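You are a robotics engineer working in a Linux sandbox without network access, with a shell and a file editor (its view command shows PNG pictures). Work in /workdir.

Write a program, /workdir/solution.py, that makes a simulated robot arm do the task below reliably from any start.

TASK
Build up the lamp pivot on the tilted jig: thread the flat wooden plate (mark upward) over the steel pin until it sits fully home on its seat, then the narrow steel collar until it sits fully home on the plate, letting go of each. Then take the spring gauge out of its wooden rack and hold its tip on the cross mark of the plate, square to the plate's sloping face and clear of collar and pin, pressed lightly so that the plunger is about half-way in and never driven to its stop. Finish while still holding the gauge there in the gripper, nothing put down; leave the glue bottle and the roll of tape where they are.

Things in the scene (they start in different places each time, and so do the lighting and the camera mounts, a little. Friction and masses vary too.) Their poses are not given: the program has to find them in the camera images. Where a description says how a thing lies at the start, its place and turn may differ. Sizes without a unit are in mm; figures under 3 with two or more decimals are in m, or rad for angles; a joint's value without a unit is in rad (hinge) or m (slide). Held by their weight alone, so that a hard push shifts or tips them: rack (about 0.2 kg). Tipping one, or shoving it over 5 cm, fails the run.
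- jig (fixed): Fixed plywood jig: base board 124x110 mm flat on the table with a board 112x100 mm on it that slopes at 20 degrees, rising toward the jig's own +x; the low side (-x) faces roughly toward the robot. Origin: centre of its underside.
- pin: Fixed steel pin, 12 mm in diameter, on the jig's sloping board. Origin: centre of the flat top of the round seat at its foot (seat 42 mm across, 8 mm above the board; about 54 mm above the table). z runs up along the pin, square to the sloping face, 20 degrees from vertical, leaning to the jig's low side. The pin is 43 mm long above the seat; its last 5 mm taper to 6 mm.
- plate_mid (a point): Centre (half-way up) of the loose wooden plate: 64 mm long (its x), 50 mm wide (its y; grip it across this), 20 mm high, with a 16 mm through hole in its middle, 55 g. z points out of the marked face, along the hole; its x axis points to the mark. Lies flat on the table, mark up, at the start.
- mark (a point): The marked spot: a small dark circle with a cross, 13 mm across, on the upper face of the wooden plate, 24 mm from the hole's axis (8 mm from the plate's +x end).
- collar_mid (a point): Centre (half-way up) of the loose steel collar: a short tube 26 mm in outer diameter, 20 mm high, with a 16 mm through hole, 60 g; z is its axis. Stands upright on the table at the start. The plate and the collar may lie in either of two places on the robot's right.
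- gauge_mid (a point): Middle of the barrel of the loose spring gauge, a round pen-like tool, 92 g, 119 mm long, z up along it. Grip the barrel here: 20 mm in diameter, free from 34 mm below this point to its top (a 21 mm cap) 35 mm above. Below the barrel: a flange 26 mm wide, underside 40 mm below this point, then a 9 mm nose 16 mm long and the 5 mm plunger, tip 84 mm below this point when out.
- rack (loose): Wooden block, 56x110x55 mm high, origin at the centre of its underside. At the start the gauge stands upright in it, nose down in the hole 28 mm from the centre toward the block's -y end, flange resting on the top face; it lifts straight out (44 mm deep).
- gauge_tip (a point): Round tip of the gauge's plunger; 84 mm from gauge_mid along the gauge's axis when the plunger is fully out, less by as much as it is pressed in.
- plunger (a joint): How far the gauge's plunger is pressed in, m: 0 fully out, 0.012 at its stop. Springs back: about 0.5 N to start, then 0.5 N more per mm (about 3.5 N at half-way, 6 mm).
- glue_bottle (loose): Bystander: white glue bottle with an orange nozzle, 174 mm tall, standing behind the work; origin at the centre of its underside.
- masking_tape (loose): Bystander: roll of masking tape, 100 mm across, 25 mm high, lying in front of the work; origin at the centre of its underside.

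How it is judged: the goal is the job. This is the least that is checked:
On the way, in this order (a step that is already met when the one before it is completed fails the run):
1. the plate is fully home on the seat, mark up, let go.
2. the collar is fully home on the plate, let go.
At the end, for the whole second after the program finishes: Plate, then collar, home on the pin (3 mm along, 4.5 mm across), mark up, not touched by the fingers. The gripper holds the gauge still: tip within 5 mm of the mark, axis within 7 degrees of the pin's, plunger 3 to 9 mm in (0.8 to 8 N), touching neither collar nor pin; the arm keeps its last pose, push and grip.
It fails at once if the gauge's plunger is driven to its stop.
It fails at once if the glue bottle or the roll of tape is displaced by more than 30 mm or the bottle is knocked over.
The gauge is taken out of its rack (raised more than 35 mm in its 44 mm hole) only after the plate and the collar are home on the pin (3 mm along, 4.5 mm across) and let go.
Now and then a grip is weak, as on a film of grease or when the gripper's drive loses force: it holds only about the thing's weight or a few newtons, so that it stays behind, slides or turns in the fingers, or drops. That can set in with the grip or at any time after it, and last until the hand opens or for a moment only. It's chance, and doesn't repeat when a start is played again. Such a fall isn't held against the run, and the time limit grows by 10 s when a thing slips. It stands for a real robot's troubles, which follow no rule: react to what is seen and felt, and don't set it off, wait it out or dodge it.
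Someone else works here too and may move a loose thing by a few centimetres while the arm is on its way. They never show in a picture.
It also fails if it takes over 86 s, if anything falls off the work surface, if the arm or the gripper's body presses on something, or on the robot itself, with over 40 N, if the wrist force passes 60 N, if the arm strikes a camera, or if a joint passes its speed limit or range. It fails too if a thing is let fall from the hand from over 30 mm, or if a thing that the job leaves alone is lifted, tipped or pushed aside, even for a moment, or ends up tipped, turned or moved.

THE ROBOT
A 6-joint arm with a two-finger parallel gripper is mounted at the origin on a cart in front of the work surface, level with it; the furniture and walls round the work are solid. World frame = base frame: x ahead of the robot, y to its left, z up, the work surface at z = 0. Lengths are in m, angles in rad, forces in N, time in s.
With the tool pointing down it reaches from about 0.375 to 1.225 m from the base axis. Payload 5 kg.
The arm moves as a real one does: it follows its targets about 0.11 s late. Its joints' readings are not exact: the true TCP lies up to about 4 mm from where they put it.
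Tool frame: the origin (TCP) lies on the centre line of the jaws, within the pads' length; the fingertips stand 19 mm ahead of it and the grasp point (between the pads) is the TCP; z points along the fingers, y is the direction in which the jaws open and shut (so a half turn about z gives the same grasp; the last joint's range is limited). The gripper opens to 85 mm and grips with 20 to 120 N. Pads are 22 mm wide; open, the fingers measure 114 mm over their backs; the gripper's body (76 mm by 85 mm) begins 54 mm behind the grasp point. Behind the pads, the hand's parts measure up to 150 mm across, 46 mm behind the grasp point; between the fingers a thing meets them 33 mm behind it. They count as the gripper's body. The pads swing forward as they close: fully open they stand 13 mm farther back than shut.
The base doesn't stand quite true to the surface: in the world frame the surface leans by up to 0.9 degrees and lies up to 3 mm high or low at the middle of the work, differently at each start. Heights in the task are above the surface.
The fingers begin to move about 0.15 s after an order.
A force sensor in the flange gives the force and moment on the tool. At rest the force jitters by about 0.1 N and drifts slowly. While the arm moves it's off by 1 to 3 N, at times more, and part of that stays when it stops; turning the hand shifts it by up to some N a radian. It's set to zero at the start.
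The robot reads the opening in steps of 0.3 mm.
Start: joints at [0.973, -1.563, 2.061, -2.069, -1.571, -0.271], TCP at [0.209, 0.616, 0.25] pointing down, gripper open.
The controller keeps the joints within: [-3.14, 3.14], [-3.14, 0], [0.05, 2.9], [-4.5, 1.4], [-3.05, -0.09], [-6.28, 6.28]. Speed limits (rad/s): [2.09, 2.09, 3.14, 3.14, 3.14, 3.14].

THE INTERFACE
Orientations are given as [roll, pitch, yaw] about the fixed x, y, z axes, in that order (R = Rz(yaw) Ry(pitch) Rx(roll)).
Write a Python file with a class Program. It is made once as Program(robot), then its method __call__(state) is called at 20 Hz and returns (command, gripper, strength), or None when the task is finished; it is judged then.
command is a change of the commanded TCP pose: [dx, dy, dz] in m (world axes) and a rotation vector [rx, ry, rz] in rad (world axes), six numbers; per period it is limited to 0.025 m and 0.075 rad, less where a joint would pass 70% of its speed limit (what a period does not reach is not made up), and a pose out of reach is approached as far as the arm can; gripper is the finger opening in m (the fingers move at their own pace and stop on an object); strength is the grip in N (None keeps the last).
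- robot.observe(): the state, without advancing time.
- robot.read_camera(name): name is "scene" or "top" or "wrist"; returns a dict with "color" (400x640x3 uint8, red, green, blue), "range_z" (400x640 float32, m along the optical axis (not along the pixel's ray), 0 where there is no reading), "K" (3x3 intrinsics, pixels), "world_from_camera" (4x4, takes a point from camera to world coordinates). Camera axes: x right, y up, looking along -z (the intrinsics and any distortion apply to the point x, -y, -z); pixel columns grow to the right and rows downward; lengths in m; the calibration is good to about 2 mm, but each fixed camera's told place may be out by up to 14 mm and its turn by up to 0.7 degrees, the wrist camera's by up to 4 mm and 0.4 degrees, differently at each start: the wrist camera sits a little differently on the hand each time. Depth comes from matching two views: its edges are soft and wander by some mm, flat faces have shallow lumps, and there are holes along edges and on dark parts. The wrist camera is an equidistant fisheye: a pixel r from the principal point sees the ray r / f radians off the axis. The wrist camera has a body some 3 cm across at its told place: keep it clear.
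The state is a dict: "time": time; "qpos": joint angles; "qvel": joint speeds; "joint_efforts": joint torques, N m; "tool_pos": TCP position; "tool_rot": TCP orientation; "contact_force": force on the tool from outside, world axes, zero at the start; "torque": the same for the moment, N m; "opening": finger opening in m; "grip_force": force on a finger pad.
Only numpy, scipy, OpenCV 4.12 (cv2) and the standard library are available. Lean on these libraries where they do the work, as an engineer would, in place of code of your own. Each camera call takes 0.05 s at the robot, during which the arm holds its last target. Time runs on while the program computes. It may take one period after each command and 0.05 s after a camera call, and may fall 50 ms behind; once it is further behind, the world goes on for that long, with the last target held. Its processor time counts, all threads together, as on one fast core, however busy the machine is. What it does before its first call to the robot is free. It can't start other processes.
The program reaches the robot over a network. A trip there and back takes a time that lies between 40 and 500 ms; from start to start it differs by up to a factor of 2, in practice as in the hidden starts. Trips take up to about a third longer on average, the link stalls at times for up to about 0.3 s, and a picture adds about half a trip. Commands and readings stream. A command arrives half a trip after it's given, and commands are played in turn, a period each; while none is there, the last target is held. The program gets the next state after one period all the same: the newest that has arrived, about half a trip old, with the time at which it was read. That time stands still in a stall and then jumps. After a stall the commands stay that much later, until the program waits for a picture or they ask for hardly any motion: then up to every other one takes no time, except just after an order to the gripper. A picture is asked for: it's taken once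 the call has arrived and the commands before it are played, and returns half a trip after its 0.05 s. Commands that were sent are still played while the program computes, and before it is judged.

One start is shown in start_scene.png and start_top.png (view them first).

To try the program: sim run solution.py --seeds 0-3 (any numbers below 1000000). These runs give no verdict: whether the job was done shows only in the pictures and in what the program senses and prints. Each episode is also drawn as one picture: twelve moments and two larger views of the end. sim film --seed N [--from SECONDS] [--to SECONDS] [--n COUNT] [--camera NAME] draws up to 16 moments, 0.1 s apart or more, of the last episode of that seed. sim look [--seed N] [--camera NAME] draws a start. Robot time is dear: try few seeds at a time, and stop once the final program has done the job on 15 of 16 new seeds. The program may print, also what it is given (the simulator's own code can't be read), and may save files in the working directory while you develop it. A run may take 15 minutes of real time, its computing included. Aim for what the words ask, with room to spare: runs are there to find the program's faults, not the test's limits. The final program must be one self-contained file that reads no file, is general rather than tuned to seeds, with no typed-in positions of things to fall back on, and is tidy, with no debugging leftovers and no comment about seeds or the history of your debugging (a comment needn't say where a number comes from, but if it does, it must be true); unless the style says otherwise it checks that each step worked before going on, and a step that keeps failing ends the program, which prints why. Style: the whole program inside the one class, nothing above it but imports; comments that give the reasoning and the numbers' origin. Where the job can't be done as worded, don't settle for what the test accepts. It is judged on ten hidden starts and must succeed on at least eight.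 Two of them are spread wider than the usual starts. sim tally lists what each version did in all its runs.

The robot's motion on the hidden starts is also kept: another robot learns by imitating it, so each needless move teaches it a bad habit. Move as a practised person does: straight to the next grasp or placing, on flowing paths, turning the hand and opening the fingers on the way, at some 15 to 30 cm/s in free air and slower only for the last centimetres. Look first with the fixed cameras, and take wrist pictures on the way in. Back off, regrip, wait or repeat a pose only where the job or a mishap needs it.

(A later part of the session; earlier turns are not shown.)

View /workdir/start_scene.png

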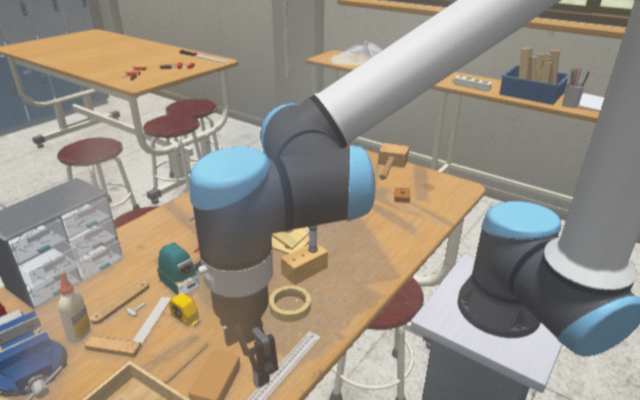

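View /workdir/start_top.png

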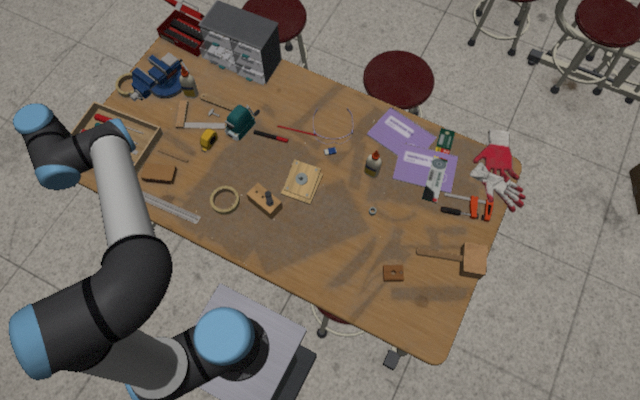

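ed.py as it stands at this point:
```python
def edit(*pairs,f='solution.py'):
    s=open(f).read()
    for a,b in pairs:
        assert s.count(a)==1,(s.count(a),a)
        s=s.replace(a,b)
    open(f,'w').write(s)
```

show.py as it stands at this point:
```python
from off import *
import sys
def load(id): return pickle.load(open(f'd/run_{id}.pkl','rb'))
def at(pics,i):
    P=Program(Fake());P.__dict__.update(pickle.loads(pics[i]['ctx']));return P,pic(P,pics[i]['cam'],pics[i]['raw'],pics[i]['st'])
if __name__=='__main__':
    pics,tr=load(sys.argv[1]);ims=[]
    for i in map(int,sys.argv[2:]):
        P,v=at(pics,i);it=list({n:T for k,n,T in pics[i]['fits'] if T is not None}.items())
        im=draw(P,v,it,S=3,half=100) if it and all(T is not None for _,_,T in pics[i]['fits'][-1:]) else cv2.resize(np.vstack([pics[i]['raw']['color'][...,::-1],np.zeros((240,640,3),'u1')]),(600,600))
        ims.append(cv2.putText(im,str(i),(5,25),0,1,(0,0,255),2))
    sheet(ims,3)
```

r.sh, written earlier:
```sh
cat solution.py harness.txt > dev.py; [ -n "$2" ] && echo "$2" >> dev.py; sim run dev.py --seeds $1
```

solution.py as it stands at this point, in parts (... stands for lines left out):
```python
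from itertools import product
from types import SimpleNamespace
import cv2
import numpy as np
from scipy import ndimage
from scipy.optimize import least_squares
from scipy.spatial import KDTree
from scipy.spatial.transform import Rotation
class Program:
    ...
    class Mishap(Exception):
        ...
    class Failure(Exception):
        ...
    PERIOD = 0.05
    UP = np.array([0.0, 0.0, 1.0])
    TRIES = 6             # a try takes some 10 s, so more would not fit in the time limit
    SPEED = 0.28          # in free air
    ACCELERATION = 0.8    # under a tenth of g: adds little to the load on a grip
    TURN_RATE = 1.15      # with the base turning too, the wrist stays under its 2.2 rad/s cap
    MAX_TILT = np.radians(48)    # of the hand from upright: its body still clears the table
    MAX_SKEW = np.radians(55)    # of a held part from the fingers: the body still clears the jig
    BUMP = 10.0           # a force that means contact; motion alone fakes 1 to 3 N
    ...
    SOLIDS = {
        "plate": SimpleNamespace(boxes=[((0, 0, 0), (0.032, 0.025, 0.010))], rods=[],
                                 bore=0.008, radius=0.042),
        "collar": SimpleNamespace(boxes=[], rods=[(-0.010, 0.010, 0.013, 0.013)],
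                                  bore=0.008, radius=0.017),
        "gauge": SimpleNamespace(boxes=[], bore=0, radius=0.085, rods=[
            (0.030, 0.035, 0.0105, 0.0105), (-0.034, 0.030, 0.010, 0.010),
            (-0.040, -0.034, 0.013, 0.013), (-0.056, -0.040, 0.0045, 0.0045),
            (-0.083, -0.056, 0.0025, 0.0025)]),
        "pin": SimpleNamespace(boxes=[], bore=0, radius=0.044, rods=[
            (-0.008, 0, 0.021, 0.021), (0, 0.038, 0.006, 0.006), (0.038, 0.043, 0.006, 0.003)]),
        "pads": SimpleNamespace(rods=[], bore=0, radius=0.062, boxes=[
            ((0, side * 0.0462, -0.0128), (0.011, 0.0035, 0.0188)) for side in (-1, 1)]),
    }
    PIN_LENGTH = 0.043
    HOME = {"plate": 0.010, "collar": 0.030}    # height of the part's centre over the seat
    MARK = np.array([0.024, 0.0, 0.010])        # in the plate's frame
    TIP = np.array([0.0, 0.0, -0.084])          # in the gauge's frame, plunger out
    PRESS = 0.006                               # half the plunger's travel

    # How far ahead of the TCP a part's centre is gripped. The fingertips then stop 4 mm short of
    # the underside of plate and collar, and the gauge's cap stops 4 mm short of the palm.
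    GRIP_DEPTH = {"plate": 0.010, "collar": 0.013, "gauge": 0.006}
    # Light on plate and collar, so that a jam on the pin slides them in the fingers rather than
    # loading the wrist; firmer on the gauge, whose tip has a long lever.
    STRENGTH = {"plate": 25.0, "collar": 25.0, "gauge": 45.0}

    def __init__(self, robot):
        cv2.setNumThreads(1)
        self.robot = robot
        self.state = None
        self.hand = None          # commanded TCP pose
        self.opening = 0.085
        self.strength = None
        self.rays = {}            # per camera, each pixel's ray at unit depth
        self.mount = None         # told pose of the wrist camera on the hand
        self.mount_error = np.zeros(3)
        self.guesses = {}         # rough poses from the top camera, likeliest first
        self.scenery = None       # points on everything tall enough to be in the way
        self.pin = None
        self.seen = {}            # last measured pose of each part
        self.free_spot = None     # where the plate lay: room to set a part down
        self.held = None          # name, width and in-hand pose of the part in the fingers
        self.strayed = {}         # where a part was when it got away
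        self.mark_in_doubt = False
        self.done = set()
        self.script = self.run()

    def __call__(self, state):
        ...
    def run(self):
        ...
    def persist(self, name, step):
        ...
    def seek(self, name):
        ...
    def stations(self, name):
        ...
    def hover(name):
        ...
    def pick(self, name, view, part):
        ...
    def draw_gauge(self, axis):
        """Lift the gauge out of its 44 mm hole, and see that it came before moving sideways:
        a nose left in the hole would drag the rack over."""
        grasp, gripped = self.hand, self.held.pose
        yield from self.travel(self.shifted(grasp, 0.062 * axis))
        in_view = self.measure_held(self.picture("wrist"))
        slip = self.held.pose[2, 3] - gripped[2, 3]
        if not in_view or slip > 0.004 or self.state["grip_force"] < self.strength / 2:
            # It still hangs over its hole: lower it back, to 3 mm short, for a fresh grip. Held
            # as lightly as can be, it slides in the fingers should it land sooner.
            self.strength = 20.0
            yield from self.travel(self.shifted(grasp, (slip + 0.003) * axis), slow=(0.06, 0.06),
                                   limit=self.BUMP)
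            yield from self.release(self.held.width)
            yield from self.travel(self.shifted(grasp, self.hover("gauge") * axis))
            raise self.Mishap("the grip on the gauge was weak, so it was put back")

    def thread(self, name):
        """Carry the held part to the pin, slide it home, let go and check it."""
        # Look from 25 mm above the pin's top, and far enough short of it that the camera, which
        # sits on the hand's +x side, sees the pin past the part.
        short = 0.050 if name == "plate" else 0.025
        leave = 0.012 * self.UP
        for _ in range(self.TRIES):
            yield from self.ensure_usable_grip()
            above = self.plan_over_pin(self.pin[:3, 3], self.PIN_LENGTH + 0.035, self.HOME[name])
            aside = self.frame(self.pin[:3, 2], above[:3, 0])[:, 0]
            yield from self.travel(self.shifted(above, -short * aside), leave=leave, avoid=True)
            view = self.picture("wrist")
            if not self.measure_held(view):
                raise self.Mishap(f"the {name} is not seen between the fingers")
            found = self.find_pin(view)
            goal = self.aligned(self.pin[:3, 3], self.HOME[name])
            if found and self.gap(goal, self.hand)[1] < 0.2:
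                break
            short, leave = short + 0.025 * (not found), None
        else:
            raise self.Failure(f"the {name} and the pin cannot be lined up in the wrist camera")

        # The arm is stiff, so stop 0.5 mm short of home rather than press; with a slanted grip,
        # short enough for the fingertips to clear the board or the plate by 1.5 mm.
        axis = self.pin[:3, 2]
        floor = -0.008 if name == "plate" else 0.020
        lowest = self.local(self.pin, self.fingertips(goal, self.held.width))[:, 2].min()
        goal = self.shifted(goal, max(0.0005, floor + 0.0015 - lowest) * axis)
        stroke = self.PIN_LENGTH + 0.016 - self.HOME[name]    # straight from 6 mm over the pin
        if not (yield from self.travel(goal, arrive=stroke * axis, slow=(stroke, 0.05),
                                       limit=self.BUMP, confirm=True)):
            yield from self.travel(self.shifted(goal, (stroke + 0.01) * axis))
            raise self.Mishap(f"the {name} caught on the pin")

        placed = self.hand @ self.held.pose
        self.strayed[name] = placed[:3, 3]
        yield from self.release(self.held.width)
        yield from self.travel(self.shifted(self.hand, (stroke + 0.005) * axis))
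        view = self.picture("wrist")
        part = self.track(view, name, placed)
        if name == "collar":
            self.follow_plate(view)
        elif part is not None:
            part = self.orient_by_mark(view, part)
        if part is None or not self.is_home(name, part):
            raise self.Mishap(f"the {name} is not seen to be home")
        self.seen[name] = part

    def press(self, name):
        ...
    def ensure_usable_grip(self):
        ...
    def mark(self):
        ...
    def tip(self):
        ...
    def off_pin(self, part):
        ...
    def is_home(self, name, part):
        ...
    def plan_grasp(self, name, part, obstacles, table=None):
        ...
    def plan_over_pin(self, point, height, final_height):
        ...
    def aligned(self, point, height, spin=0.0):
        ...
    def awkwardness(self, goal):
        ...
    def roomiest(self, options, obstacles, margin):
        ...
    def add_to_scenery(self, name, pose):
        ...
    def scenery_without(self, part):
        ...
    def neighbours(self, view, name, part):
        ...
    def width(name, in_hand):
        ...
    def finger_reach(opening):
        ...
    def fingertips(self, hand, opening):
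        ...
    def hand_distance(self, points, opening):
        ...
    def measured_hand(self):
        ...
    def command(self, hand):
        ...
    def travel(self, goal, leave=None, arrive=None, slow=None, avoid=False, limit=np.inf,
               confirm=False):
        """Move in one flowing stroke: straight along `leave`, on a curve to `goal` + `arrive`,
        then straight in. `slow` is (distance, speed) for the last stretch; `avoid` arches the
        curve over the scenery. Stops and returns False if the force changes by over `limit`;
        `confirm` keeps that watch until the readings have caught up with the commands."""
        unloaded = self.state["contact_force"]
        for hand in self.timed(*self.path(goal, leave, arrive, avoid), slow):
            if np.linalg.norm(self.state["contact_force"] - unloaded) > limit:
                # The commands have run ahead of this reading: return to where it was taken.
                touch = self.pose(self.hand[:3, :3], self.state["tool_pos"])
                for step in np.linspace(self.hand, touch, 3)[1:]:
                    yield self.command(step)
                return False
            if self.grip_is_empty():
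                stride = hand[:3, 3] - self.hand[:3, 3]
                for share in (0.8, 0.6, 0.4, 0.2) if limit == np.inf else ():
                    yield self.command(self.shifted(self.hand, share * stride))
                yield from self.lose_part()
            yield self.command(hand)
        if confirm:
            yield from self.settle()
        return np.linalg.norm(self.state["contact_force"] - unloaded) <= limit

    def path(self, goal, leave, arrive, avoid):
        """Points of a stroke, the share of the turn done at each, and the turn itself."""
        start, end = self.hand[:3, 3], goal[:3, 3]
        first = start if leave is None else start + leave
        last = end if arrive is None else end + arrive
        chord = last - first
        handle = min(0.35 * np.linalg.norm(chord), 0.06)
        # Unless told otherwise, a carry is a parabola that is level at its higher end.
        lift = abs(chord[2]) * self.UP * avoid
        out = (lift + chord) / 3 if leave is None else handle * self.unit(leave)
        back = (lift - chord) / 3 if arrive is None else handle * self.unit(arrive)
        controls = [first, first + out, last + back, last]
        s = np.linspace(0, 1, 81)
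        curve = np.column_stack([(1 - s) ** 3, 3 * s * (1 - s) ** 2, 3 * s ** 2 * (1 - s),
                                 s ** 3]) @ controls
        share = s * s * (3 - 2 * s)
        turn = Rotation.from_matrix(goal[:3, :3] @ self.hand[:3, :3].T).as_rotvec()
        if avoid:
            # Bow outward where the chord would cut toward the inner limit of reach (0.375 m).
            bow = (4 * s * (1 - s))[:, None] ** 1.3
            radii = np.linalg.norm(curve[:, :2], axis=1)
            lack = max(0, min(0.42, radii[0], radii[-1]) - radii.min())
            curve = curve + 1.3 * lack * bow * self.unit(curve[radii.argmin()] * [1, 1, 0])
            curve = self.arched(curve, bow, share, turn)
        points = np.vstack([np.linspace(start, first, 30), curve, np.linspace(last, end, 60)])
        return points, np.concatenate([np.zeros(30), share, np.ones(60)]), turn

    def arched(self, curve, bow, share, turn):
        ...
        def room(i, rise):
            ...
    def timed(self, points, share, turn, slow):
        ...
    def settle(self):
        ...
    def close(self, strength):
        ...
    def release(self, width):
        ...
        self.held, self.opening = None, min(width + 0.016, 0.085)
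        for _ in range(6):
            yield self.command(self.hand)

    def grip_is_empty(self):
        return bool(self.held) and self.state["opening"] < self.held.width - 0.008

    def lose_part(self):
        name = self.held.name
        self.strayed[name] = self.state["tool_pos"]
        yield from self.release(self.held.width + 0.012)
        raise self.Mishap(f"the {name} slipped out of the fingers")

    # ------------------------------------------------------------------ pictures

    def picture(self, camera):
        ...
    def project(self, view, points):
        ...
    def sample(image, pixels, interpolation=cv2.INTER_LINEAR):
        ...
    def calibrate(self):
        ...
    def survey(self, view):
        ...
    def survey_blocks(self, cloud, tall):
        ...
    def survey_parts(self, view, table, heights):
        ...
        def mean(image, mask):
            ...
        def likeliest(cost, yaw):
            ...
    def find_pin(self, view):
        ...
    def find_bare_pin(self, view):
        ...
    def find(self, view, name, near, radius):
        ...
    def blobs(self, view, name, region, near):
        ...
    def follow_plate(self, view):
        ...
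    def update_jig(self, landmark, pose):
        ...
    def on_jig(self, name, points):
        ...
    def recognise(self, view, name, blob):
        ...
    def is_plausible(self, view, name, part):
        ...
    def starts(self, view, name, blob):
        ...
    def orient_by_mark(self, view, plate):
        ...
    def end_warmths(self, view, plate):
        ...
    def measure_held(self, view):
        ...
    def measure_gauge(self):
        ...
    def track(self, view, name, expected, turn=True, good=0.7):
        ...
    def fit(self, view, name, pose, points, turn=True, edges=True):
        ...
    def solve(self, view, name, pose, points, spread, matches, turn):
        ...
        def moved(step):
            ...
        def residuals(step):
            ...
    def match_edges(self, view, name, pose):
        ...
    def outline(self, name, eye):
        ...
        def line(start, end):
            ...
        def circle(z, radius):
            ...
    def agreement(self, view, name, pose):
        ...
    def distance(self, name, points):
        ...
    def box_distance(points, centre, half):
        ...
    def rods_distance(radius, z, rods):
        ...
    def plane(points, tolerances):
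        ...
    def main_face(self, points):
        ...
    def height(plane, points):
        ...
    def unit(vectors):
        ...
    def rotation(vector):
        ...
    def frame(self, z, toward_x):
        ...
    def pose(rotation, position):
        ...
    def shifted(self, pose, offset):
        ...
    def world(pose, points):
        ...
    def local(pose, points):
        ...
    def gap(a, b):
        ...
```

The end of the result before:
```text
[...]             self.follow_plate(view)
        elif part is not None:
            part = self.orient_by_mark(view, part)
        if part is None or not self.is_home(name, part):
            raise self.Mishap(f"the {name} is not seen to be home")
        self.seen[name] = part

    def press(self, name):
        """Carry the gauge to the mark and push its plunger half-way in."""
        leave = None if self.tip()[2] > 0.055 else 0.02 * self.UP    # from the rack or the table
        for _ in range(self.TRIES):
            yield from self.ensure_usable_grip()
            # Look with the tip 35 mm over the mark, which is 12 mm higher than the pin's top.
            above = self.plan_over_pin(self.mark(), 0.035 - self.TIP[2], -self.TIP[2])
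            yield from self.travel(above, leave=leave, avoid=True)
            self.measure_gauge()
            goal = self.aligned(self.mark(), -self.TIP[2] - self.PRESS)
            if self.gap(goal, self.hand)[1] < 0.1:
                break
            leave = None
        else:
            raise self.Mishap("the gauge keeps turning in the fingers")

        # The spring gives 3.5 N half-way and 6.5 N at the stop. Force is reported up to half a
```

```bash
cd /workdir; python3 - <<'E'
from ed import edit
edit(("""    def lose_part(self):
""","""    def lose_part(self):
        \"\"\"Open the empty hand and, if the fingers straddle the pin, draw them 10 mm clear.\"\"\"
"""),
("""        yield from self.release(self.held.width + 0.012)
""","""        yield from self.release(self.held.width + 0.012)
        if self.off_pin(self.hand)[0] < 0.03:
            lowest = self.local(self.pin, self.fingertips(self.hand, self.opening))[:, 2].min()
            rise = max(0, self.PIN_LENGTH + 0.010 - lowest)
            yield from self.travel(self.shifted(self.hand, rise * self.pin[:3, 2]))
"""),
("        self.pin = None\n","        self.pin = None           # pose of the seat's centre: z along the pin, x uphill\n"),
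("# where a part was when it got away","# where to look for a part should it get away"),
("        self.mark_in_doubt = False\n        self.done = set()\n","        self.done = set()         # parts whose step is finished\n        self.mark_in_doubt = False\n"))
E
sh r.sh 106 "VERB=0;INJECT=drops(dict(plate=.02,collar=.02))"; sh r.sh 17 "VERB=0;INJECT=drops(dict(plate=.085,collar=.08,gauge=.10))" | grep -v 'track plate NONE'
```

```text
seed 106: stopped at 10.08 s: the force at the wrist passed 60 N (10.08 s, 0.35 s of it while the program computed)
  peaks (forces smoothed over 0.04 s; joint_speed as a share of its limit): {'wrist_N': 78.18, 'joint_speed': 0.34}
  printed:
    id 26970
      INJECT plate 9.4
      9.68 weak True 0.0 [599.1  -4.3 105.4]
seed 106 drawn, picture: /workdir/pics/film_45_106.png
1 run
seed 17: ran (59.74 s, 2.17 s of it while the program computed)
  peaks (forces smoothed over 0.04 s; joint_speed as a share of its limit): {'wrist_N': 7.21, 'joint_speed': 0.43}
  printed:
    id 50204
      INJECT plate 7.525
    8.1 s: the plate is not seen between the fingers.
      8.25 weak True 0.0 [578.9 -55.4 128.3]
    8.9 s: the plate is not seen between the fingers.
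      8.63 weak False 0.0 [579.  -55.4 138.4]
    9.2 s: the plate slipped out of the fingers.
      9.5 #5 find plate hand [ -27.2 -147.2   72.3] [ -8.7 -17.9  53.7] pin [-174.3   -2.9   16.9] [-19.9   1.2]
      11.3 #6 find plate hand [-4.2  0.8 66.2] [-40.5   0.   40.5] pin [-174.3   -3.    16.9] [-19.5   1. ]
    16.7 s: the plate was set down for a better grip.
      17.0 #7 find plate hand [-0.3 -0.4 69.8] [-39.9   0.   41.1] pin [-177.4 -301.2   34.3] [  2.9 -57.2]
      19.7 #8 find plate hand [ 1.8  0.5 61. ] [-41.  -1. -40.] pin [-180.3 -303.5   36. ] [  1.8 -57.2]
      INJECT collar 31.025
      31.8 #12 track collar NONE
      31.8 #12 track collar NONE
    31.8 s: the collar is not seen between the fingers.
      31.43 weak True 12.6 [610.3 -85.  133.6]
      32.09 weak False 0.0 [605.5 -37.7 140.5]
    32.4 s: the collar slipped out of the fingers.
      32.7 #13 find collar hand [ -79.4 -169.6   77.5] [ 55.1 -14.8  -5.1] pin [-171.9  -96.8   18.5] [-12.3  55.7]
      34.6 #14 find collar hand [ 0.9 -2.1 71.1] [ 40.    1.6 -41. ] pin [-174.6  -97.6   17.6] [-10.5  56.1]
      38.8 #15 track pin NONE
      INJECT gauge 46.8
      47.12 weak True 0.0 [565.1  41.2 193.9]
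    47.9 s: the gauge is not seen between the fingers.
      47.40 weak False 0.0 [569.2   6.3 191.8]
    48.1 s: the gauge slipped out of the fingers.
      48.4 #21 find gauge hand [146.5  49.2 198. ] [-18.9  49.9  20.9] pin [ 21.5 132.7 -50.5] [ 51.3 -14.5]
      51.3 #22 find gauge hand [-4.9 -0.8 90.7] [-40.5   0.1 -40.6] pin [ 21.2 131.9 -51.8] [ 51.3 -14.6]
    Tip 0.2 mm from the mark, 0.1 deg off square, plunger 6.3 mm in, 4.4 N.
    Done: plate and collar are home and the gauge is held on the mark.
    pics 25 path 5.15
seed 17 drawn, picture: /workdir/pics/film_46_17.png
1 run
```

```bash
cd /workdir; python3 - <<'E'
from ed import edit
s=open('solution.py').read()
a=s.index("        for hand in self.timed(");b=s.index("        if confirm:")
s=s[:a]+'''        for hand in self.paced(self.timed(*self.path(goal, leave, arrive, avoid), slow), slow):
            bumped = np.linalg.norm(self.state["contact_force"] - unloaded) > limit
            lost = self.grip_is_empty()
            if bumped or (lost and limit < np.inf):
                # The commands have run ahead of this reading: return to where it was taken.
                touch = self.pose(self.hand[:3, :3], self.state["tool_pos"])
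                count = int(self.gap(touch, self.hand)[0] / 0.02) + 1    # 25 mm is the most allowed
                for step in np.linspace(self.hand, touch, count + 1)[1:]:
                    yield self.command(step)
            elif lost:    # in free air there is room to brake gently
                stride = hand[:3, 3] - self.hand[:3, 3]
                for share in (0.8, 0.6, 0.4, 0.2):
                    yield self.command(self.shifted(self.hand, share * stride))
            if lost:
                yield from self.lose_part()
            if bumped:
                return False
            yield self.command(hand)
'''+s[b:]
open('solution.py','w').write(s)
edit(("    def path(self",'''    def paced(self, poses, slow):
        """Yield a stroke's poses, but creep along its slow stretch at 12 mm/s while the grip is
        failing. A part that drops home lets the fingers shut above it, and the hand must be able
        to stop before they land on it."""
        for hand in poses:
            failing = (self.held and self.state["grip_force"] < 0.35 * self.strength
                       and slow and self.gap(hand, poses[-1])[0] < slow[0])
            count = round(self.gap(hand, self.hand)[0] / (0.012 * self.PERIOD)) if failing else 1
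            for position in np.linspace(self.hand[:3, 3], hand[:3, 3], max(count, 1) + 1)[1:]:
                yield self.pose(hand[:3, :3], position)

    def path(self'''),
("slow=(stroke, 0.05)","slow=(stroke, 0.04)"),
("self.held.width - 0.008","self.held.width - 0.004"),
("slow=(0.06, 0.06),","slow=(0.01, 0.05),"))
from show import *
np.set_printoptions(precision=2)
_,tr=load('86456');x=tr[(tr[:,0]>5.8)&(tr[:,0]<6.6)];print(np.c_[x[:,0],x[:,3]*1e3,x[:,10]*1e3,x[:,11]].T)
E
grep -n -A4 "as lightly" solution.py
sh r.sh 106 "VERB=0;INJECT=drops(dict(plate=.02,collar=.02))"; sh r.sh 19 "VERB=0;INJECT=drops(dict(plate=.017,collar=.023))"
```

```text
[[ 5.83  5.88  5.92  5.97  6.02  6.06  6.11  6.17  6.22  6.28  6.33  6.37  6.42  6.47  6.53  6.58]
 [19.94 19.93 19.94 19.94 19.91 19.96 20.58 22.9  27.52 33.34 39.88 45.02 51.4  56.17 60.62 64.59]
 [49.5  49.5  49.5  49.5  49.78 50.05 50.05 50.05 50.05 50.05 49.78 45.15 35.9  28.02 19.86 11.97]
 [27.2  27.2  27.2  27.15 11.3   2.35  1.39  1.17  1.13  0.56  0.    0.    0.    0.    0.    0.  ]]
218:            # as lightly as can be, it slides in the fingers should it land sooner.
219-            self.strength = 20.0
220-            yield from self.travel(self.shifted(grasp, (slip + 0.003) * axis), slow=(0.01, 0.05),
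221-                                   limit=self.BUMP)
222-            yield from self.release(self.held.width)
seed 106: ran (28.84 s, 1.04 s of it while the program computed)
  peaks (forces smoothed over 0.04 s; joint_speed as a share of its limit): {'wrist_N': 54.37, 'joint_speed': 0.41}
  printed:
    id 26970
      INJECT plate 9.3333
      9.63 weak True 0.1 [598.8  -4.2 106. ]
      10.03 weak False 0.0 [602.4  -4.2  96.2]
    10.6 s: the plate slipped out of the fingers.
      10.9 #4 find plate hand [ 0.8 -2.7 48.1] [  0.2   0.1 -57.3] pin [-2.8 -0.4  9.4] [-0.1  0.1]
      INJECT collar 16.3583
      16.68 weak True 0.0 [598.1  -4.2 105.7]
      16.98 weak False 25.1 [601.2  -4.2  97.7]
    17.5 s: the collar caught on the pin.
      18.2 #7 track collar NONE
    Tip 0.9 mm from the mark, 0.5 deg off square, plunger 5.8 mm in, 3.3 N.
    Done: plate and collar are home and the gauge is held on the mark.
    pics 13 path 2.69
seed 106 drawn, picture: /workdir/pics/film_47_106.png
1 run
seed 19: stopped at 10.18 s: the force at the wrist passed 60 N (10.18 s, 0.37 s of it while the program computed)
  peaks (forces smoothed over 0.04 s; joint_speed as a share of its limit): {'wrist_N': 62.06, 'joint_speed': 0.44}
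  printed:
    id 07171
      INJECT plate 9.4583
      9.80 weak True 0.0 [449.4 -38.7  95.3]
seed 19 drawn, picture: /workdir/pics/film_48_19.png
1 run
```

```bash
cd /workdir; python3 - <<'E'
from ed import edit
edit(("""            bumped = np.linalg.norm(self.state["contact_force"] - unloaded) > limit
            lost = self.grip_is_empty()
            if bumped or (lost and limit < np.inf):
""","""            lost = self.grip_is_empty()
            # The pads' force is gone a little before the opening shows that the part is.
            slack = lost or (self.held and self.state["grip_force"] < 0.2)
            halt = (np.linalg.norm(self.state["contact_force"] - unloaded) > limit
                    or (slack and limit < np.inf))
            if halt:
"""),("            if bumped:\n","            if halt:\n"),
("""curve over the scenery. Stops and returns False if the force changes by over `limit`;
        `confirm` keeps that watch until the readings have caught up with the commands.""","""curve over the scenery. Given a `limit`, it stops and returns False if the force changes
        by more, or the grip goes slack; `confirm` checks the force again once the arm is there."""),
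('f"the {name} caught on the pin"','f"the {name} caught or slipped on its way down the pin"'))
E
sh r.sh 106 "VERB=0;INJECT=drops(dict(plate=.02,collar=.02))"; sh r.sh 19 "VERB=0;INJECT=drops(dict(plate=.017,collar=.023))"
```

```text
seed 106: ran (28.62 s, 1.15 s of it while the program computed)
  peaks (forces smoothed over 0.04 s; joint_speed as a share of its limit): {'wrist_N': 6.64, 'joint_speed': 0.38}
  printed:
    id 26970
      INJECT plate 9.4583
      9.76 weak True 0.1 [598.8  -4.3 106.2]
      10.31 weak False 0.0 [591.6  -4.4 126.6]
    10.6 s: the plate slipped out of the fingers.
      10.9 #4 find plate hand [ 1.4 -2.6 71.2] [ -0.1   0.  -57.3] pin [-2.8  0.  10. ] [0.  0.1]
      INJECT collar 16.3667
      16.63 weak True 12.3 [597.2  -4.1 107.9]
      16.98 weak False 24.6 [597.5  -4.1 106.9]
    17.1 s: the collar caught or slipped on its way down the pin.
      17.9 #7 track collar NONE
    Tip 0.5 mm from the mark, 0.3 deg off square, plunger 6.1 mm in, 3.8 N.
    Done: plate and collar are home and the gauge is held on the mark.
    pics 13 path 2.67
seed 106 drawn, picture: /workdir/pics/film_49_106.png
1 run
seed 19: ran (27.37 s, 0.88 s of it while the program computed)
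  peaks (forces smoothed over 0.04 s; joint_speed as a share of its limit): {'wrist_N': 5.84, 'joint_speed': 0.46}
  printed:
    id 07171
      INJECT plate 9.4333
      9.80 weak True 0.0 [449.5 -38.7  95.1]
      10.32 weak False 0.0 [444.8 -37.3 108.4]
    10.6 s: the plate slipped out of the fingers.
      10.9 #4 find plate hand [-2.2 -1.5 70.3] [  0.4  -0.3 -57.3] pin [-2.2 -0.3 10.2] [0.  0.2]
      INJECT collar 17.3917
      17.74 weak True 0.0 [443.4 -37.5 111. ]
      18.26 weak False 0.0 [439.4 -36.3 122.5]
    18.6 s: the collar slipped out of the fingers.
      18.8 #7 find collar hand [-2.9 -2.1 54.2] [  1.7   1.5 -57.3] pin [-1.8 -1.3 30.2] [0.7 0.3]
    Tip 0.3 mm from the mark, 0.1 deg off square, plunger 6.1 mm in, 4.0 N.
    Done: plate and collar are home and the gauge is held on the mark.
    pics 12 path 2.79
seed 19 drawn, picture: /workdir/pics/film_50_19.png
1 run
```

```bash
cd /workdir; awk 'length>100' solution.py; grep -n -i -E 'seed|debug|open\(|pickle' solution.py; sim run solution.py --seeds 200-207 | grep -v -e drawn -e printed:; sim run solution.py --seeds 208-215 | grep -v -e drawn -e printed:; ls pics | tail -20
```

```text
seed 200: ran (28.77 s, 0.76 s of it while the program computed)
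  peaks (forces smoothed over 0.04 s; joint_speed as a share of its limit): {'wrist_N': 7.12, 'joint_speed': 0.33}
    Tip 0.2 mm from the mark, 0.3 deg off square, plunger 5.8 mm in, 3.3 N.
    Done: plate and collar are home and the gauge is held on the mark.
seed 201: ran (31.14 s, 1.22 s of it while the program computed)
  peaks (forces smoothed over 0.04 s; joint_speed as a share of its limit): {'wrist_N': 6.8, 'joint_speed': 0.32}
    14.1 s: the collar slipped out of the fingers.
    Tip 0.7 mm from the mark, 0.3 deg off square, plunger 5.9 mm in, 3.2 N.
    Done: plate and collar are home and the gauge is held on the mark.
seed 202: ran (28.67 s, 0.69 s of it while the program computed)
  peaks (forces smoothed over 0.04 s; joint_speed as a share of its limit): {'wrist_N': 5.75, 'joint_speed': 0.49}
    Tip 0.8 mm from the mark, 0.4 deg off square, plunger 5.8 mm in, 3.8 N.
    Done: plate and collar are home and the gauge is held on the mark.
seed 203: ran (27.72 s, 0.77 s of it while the program computed)
  peaks (forces smoothed over 0.04 s; joint_speed as a share of its limit): {'wrist_N': 7.74, 'joint_speed': 0.38}; upsets: ['plate was moved 23 mm at 4.2 s']
    Tip 0.2 mm from the mark, 0.0 deg off square, plunger 5.8 mm in, 3.3 N.
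    Done: plate and collar are home and the gauge is held on the mark.
seed 204: ran (26.91 s, 0.8 s of it while the program computed)
  peaks (forces smoothed over 0.04 s; joint_speed as a share of its limit): {'wrist_N': 6.34, 'joint_speed': 0.35}
    Tip 0.7 mm from the mark, 0.2 deg off square, plunger 5.9 mm in, 4.6 N.
    Done: plate and collar are home and the gauge is held on the mark.
seed 205: ran (31.22 s, 0.96 s of it while the program computed)
  peaks (forces smoothed over 0.04 s; joint_speed as a share of its limit): {'wrist_N': 6.44, 'joint_speed': 0.35}; upsets: ['plate was moved 21 mm at 3.8 s']
    15.4 s: the collar slipped out of the fingers.
    Tip 0.4 mm from the mark, 0.1 deg off square, plunger 5.9 mm in, 3.4 N.
    Done: plate and collar are home and the gauge is held on the mark.
seed 206: ran (27.97 s, 0.64 s of it while the program computed)
  peaks (forces smoothed over 0.04 s; joint_speed as a share of its limit): {'wrist_N': 6.13, 'joint_speed': 0.38}; upsets: ['plate was moved 22 mm at 4.1 s']
    Tip 0.2 mm from the mark, 0.1 deg off square, plunger 5.8 mm in, 2.7 N.
    Done: plate and collar are home and the gauge is held on the mark.
seed 207: ran (27.12 s, 0.73 s of it while the program computed)
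  peaks (forces smoothed over 0.04 s; joint_speed as a share of its limit): {'wrist_N': 6.5, 'joint_speed': 0.38}; upsets: ['plate was moved 16 mm at 3.1 s']
    Tip 0.5 mm from the mark, 0.1 deg off square, plunger 6.0 mm in, 3.3 N.
    Done: plate and collar are home and the gauge is held on the mark.
8 run
seed 208: ran (29.29 s, 0.78 s of it while the program computed)
  peaks (forces smoothed over 0.04 s; joint_speed as a share of its limit): {'wrist_N': 6.57, 'joint_speed': 0.32}
    Tip 0.4 mm from the mark, 0.1 deg off square, plunger 5.9 mm in, 3.2 N.
    Done: plate and collar are home and the gauge is held on the mark.
seed 209: ran (27.37 s, 0.74 s of it while the program computed)
  peaks (forces smoothed over 0.04 s; joint_speed as a share of its limit): {'wrist_N': 5.71, 'joint_speed': 0.38}
    Tip 0.4 mm from the mark, 0.0 deg off square, plunger 6.0 mm in, 3.5 N.
    Done: plate and collar are home and the gauge is held on the mark.
seed 210: ran (27.37 s, 0.72 s of it while the program computed)
  peaks (forces smoothed over 0.04 s; joint_speed as a share of its limit): {'wrist_N': 5.72, 'joint_speed': 0.41}; upsets: ['plate was moved 23 mm at 3.8 s']
    Tip 0.9 mm from the mark, 0.5 deg off square, plunger 5.8 mm in, 3.4 N.
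    Done: plate and collar are home and the gauge is held on the mark.
seed 211: stopped at 9.37 s: the force at the wrist passed 60 N (9.37 s, 0.38 s of it while the program computed)
  peaks (forces smoothed over 0.04 s; joint_speed as a share of its limit): {'wrist_N': 65.3, 'joint_speed': 0.32}; upsets: ['plate was moved 22 mm at 3.4 s']
seed 212: ran (28.27 s, 0.82 s of it while the program computed)
  peaks (forces smoothed over 0.04 s; joint_speed as a share of its limit): {'wrist_N': 5.71, 'joint_speed': 0.37}
    Tip 1.0 mm from the mark, 0.3 deg off square, plunger 6.0 mm in, 2.8 N.
    Done: plate and collar are home and the gauge is held on the mark.
seed 213: ran (31.62 s, 0.64 s of it while the program computed)
  peaks (forces smoothed over 0.04 s; joint_speed as a share of its limit): {'wrist_N': 7.57, 'joint_speed': 0.4}
    24.1 s: the grip on the gauge was weak, so it was put back.
    Tip 0.6 mm from the mark, 0.1 deg off square, plunger 5.5 mm in, 3.7 N.
    Done: plate and collar are home and the gauge is held on the mark.
seed 214: ran (26.62 s, 0.79 s of it while the program computed)
  peaks (forces smoothed over 0.04 s; joint_speed as a share of its limit): {'wrist_N': 5.11, 'joint_speed': 0.53}; upsets: ['plate was moved 24 mm at 3.7 s']
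    Tip 0.9 mm from the mark, 0.2 deg off square, plunger 6.2 mm in, 4.4 N.
    Done: plate and collar are home and the gauge is held on the mark.
seed 215: ran (28.12 s, 0.81 s of it while the program computed)
  peaks (forces smoothed over 0.04 s; joint_speed as a share of its limit): {'wrist_N': 5.69, 'joint_speed': 0.53}; upsets: ['plate was moved 25 mm at 3.7 s']
    Tip 0.2 mm from the mark, 0.1 deg off square, plunger 5.9 mm in, 3.3 N.
    Done: plate and collar are home and the gauge is held on the mark.
8 run
film_47_106.png
film_48_19.png
film_49_106.png
film_50_19.png
film_58_200.png
film_58_201.png
film_58_202.png
film_58_203.png
film_58_204.png
film_58_205.png
film_58_206.png
film_58_207.png
film_66_208.png
film_66_209.png
film_66_210.png
film_66_211.png
film_66_212.png
film_66_213.png
film_66_214.png
film_66_215.png
```

```bash
cd /workdir; python3 - <<'E'
import cv2,glob,numpy as np
ims=[cv2.resize(cv2.imread(f)[810:1010,180:380],None,fx=2.3,fy=2.3,interpolation=cv2.INTER_CUBIC) for f in sorted(glob.glob('pics/film_58_2*')+glob.glob('pics/film_66_2*'))]
cv2.imwrite('o0.png',np.vstack([np.hstack(ims[i:i+4]) for i in range(0,16,4)]))
E
sim film --seed 211 --from 7.8 --to 9.37 --n 16 --camera wrist; cp "pics/$(ls -t pics | head -1)" o1.png; sim tally
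```

View /workdir/o0.png

View /workdir/o1.png

```text
picture: /workdir/pics/part_0_211.png
versions 1-4: 21 runs
version 5, dev.py: 8 runs, on seeds 2,4,6-7,10-13; peak wrist force 7 N, highest fall 0 mm, largest shift of a thing to be left alone 2 mm
version 6, dev.py: 2 runs, on seeds 14-15; peak wrist force 40 N, highest fall 84 mm, largest shift of a thing to be left alone 2 mm
version 7, dev.py: 4 runs, on seeds 15-18; peak wrist force 8 N, highest fall 79 mm, largest shift of a thing to be left alone 3 mm
version 8, solution.py: 8 runs, on seeds 100-107; peak wrist force 8 N, highest fall 1 mm, largest shift of a thing to be left alone 3 mm
version 9, dev.py: 1 runs, on seeds 106; peak wrist force 6 N, highest fall 0 mm, largest shift of a thing to be left alone 0 mm
version 10, dev.py: 1 runs, on seeds 106; peak wrist force 78 N, highest fall 17 mm, largest shift of a thing to be left alone 0 mm
version 11, dev.py: 1 runs, on seeds 17; peak wrist force 7 N, highest fall 65 mm, largest shift of a thing to be left alone 0 mm
version 12, dev.py: 1 runs, on seeds 106; peak wrist force 54 N, highest fall 16 mm, largest shift of a thing to be left alone 0 mm
version 13, dev.py: 1 runs, on seeds 19; peak wrist force 62 N, highest fall 12 mm, largest shift of a thing to be left alone 3 mm
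version 14, dev.py: 1 runs, on seeds 106; peak wrist force 7 N, highest fall 15 mm, largest shift of a thing to be left alone 0 mm
version 15, dev.py: 1 runs, on seeds 19; peak wrist force 6 N, highest fall 9 mm, largest shift of a thing to be left alone 3 mm
version 16, solution.py as it stands: 16 runs, on seeds 200-215; peak wrist force 65 N, highest fall 1 mm, largest shift of a thing to be left alone 3 mm
```

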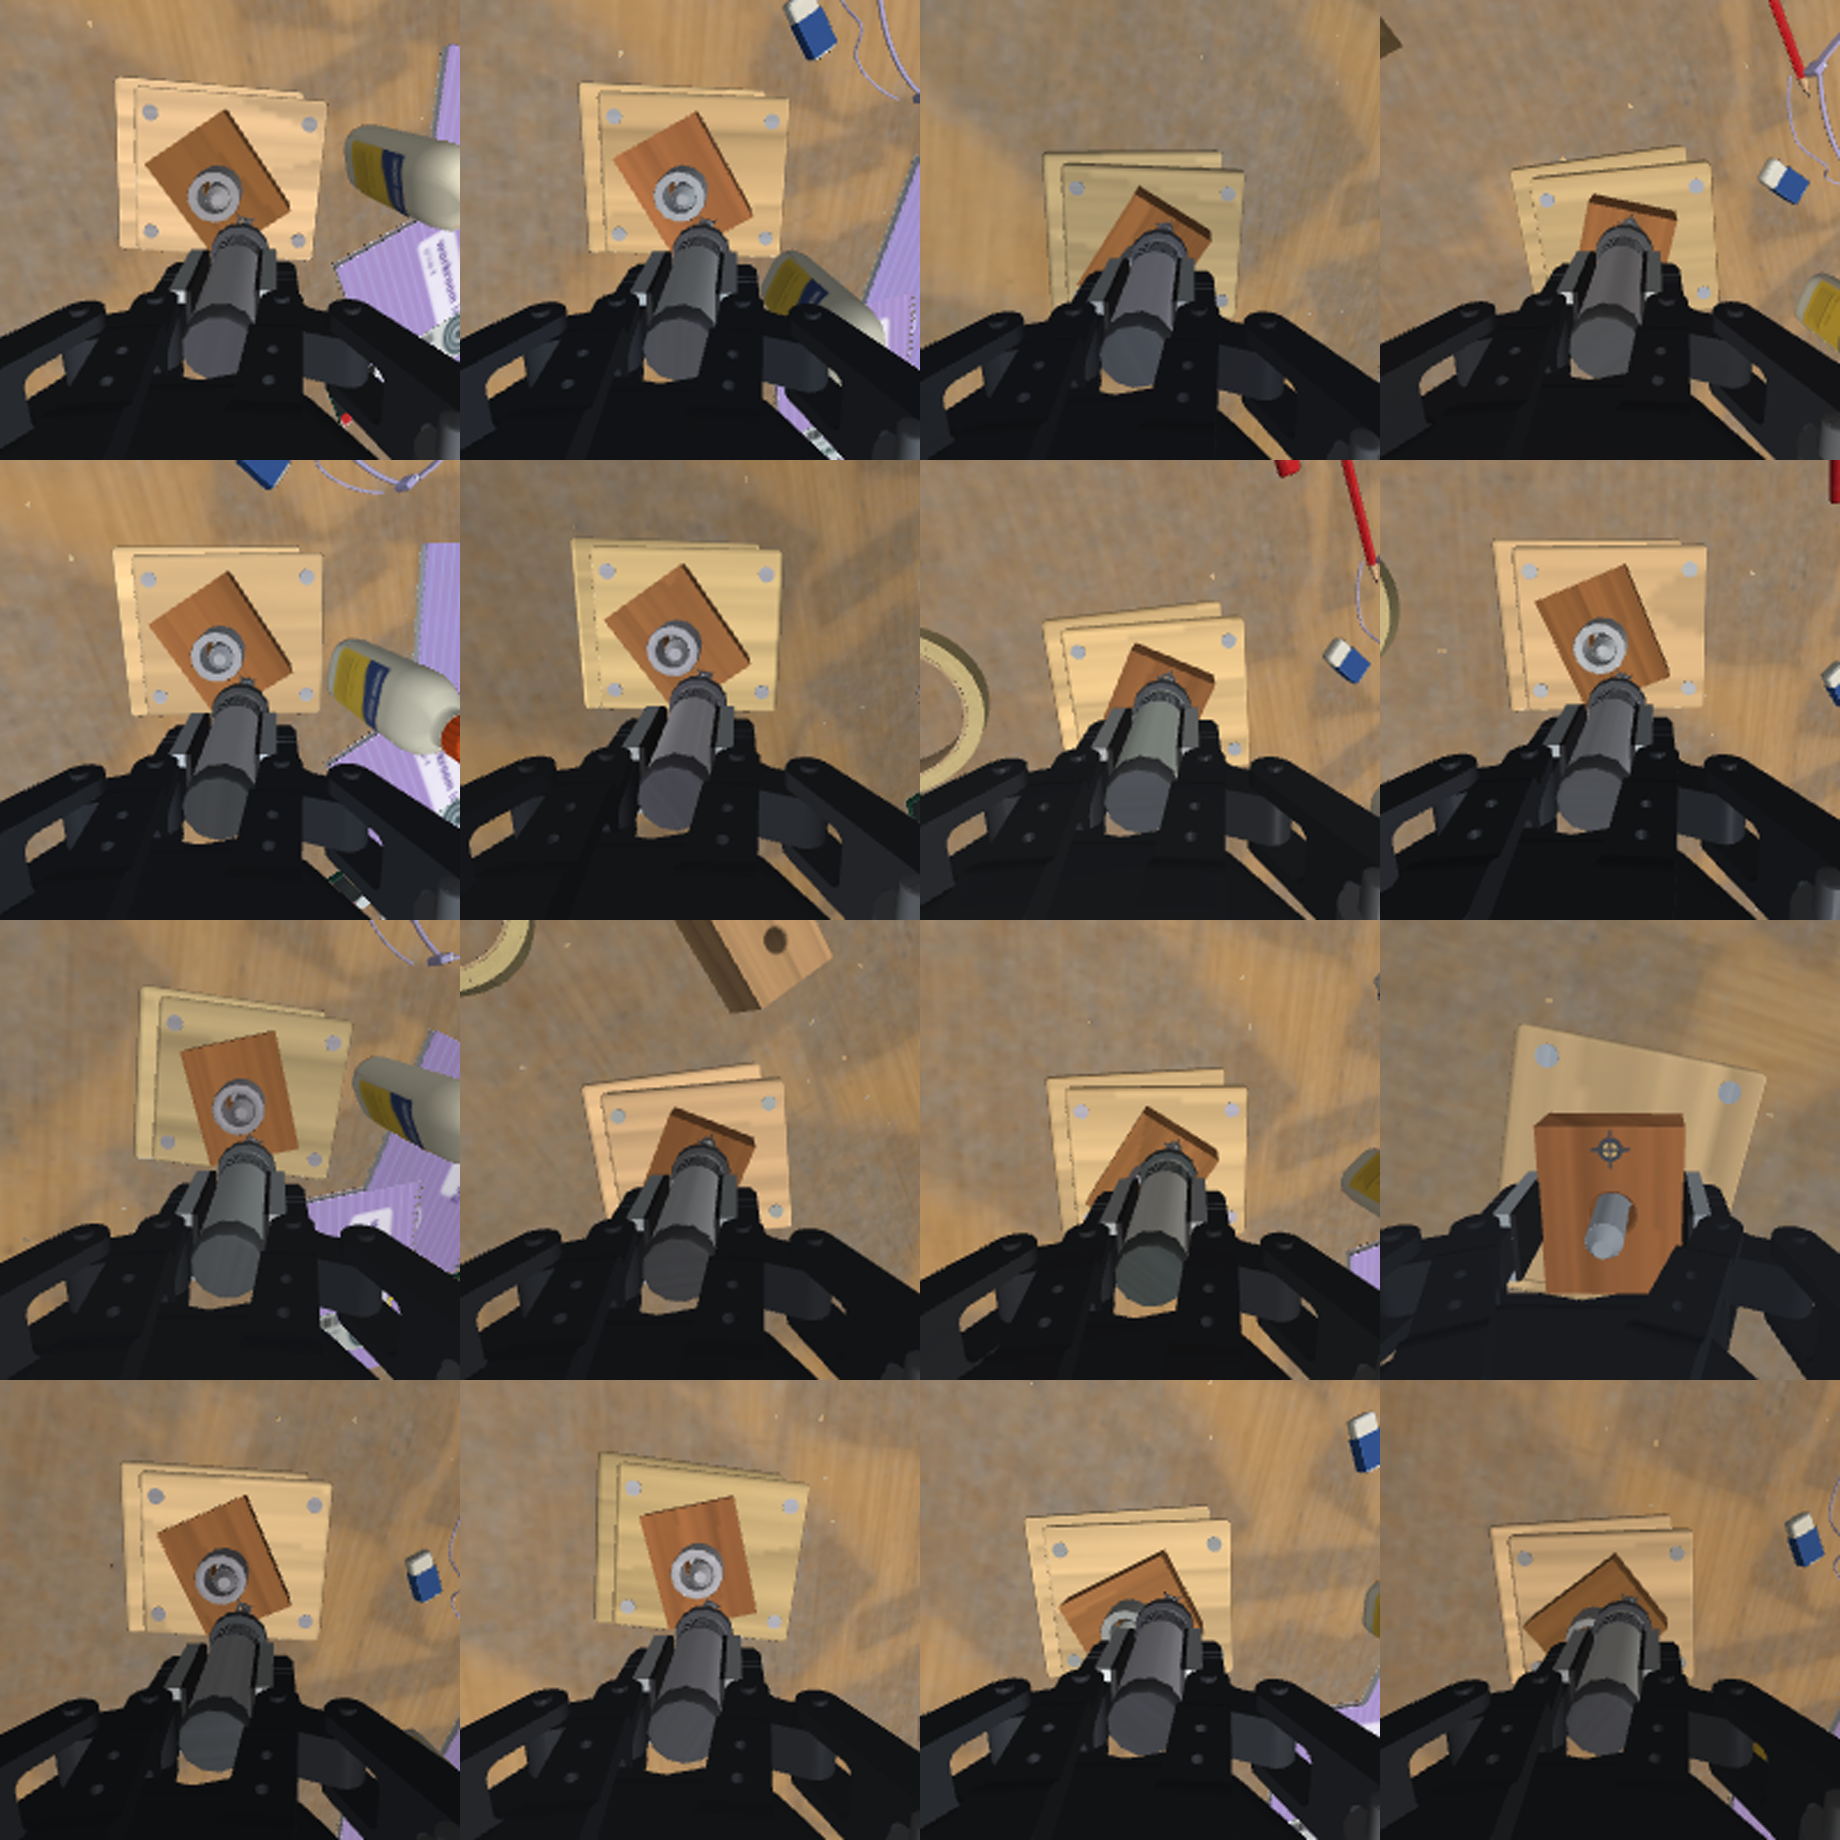

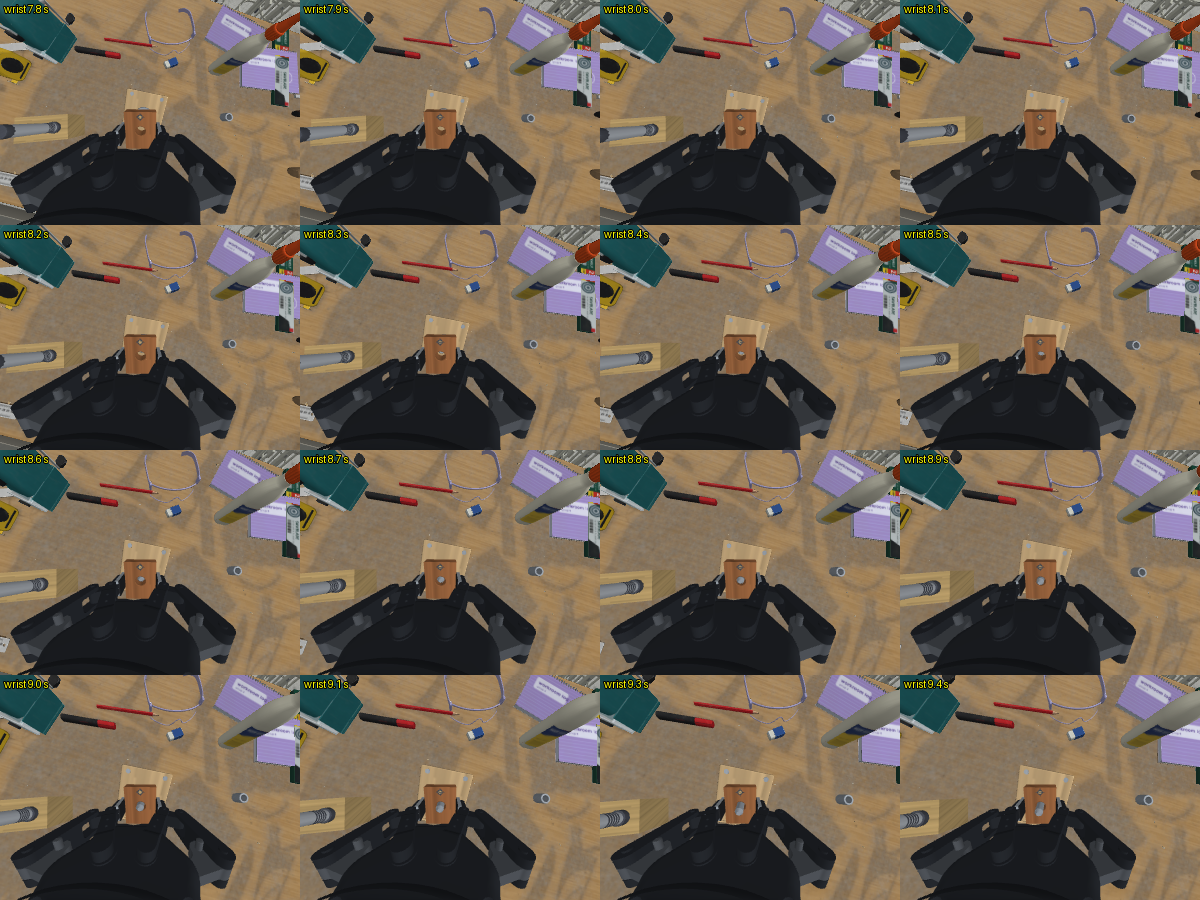

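```bash
cd /workdir; python3 - <<'E'
import cv2,numpy as np,ast
im=cv2.imread('o1.png').astype('f')
for k in range(16):
    c=im[k//4*225+95:k//4*225+160,k%4*300+115:k%4*300+170];w=(c[...,2]-c[...,0])/(c[...,2]+c[...,0]+1)
    print(round(7.8+k*.105,1),int((w>.33).sum()),end=' | ')
a=open('solution.py').read()
from ed import edit
edit(("""    # Light on plate and collar, so that a jam on the pin slides them in the fingers rather than
    # loading the wrist; firmer on the gauge, whose tip has a long lever.
""","""    # Light on plate and collar, which lessens the load that a jam on the pin can put on the
    # wrist; firmer on the gauge, whose tip has a long lever.
"""))
print('\ncode unchanged:',ast.dump(ast.parse(a))==ast.dump(ast.parse(open('solution.py').read())))
E
sim tally | tail -2
```

```text
7.8 1091 | 7.9 1091 | 8.0 1091 | 8.1 1090 | 8.2 1090 | 8.3 1090 | 8.4 1091 | 8.5 1087 | 8.6 1079 | 8.7 1071 | 8.8 1061 | 9.0 1051 | 9.1 1039 | 9.2 1025 | 9.3 992 | 9.4 998 | 
code unchanged: True
version 16, solution.py: 16 runs, on seeds 200-215; peak wrist force 65 N, highest fall 1 mm, largest shift of a thing to be left alone 3 mm
The program as it stands hasn't run.
```

```bash
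cd /workdir; sim run solution.py --seeds 211
```

```text
seed 211: ran (34.69 s, 0.99 s of it while the program computed)
  peaks (forces smoothed over 0.04 s; joint_speed as a share of its limit): {'wrist_N': 6.96, 'joint_speed': 0.47}; upsets: ['plate was moved 22 mm at 3.4 s']
  printed:
    6.6 s: the plate slipped out of the fingers.
    26.9 s: the grip on the gauge was weak, so it was put back.
    Tip 0.4 mm from the mark, 0.2 deg off square, plunger 5.9 mm in, 3.5 N.
    Done: plate and collar are home and the gauge is held on the mark.
seed 211 drawn, picture: /workdir/pics/film_67_211.png
1 run
```

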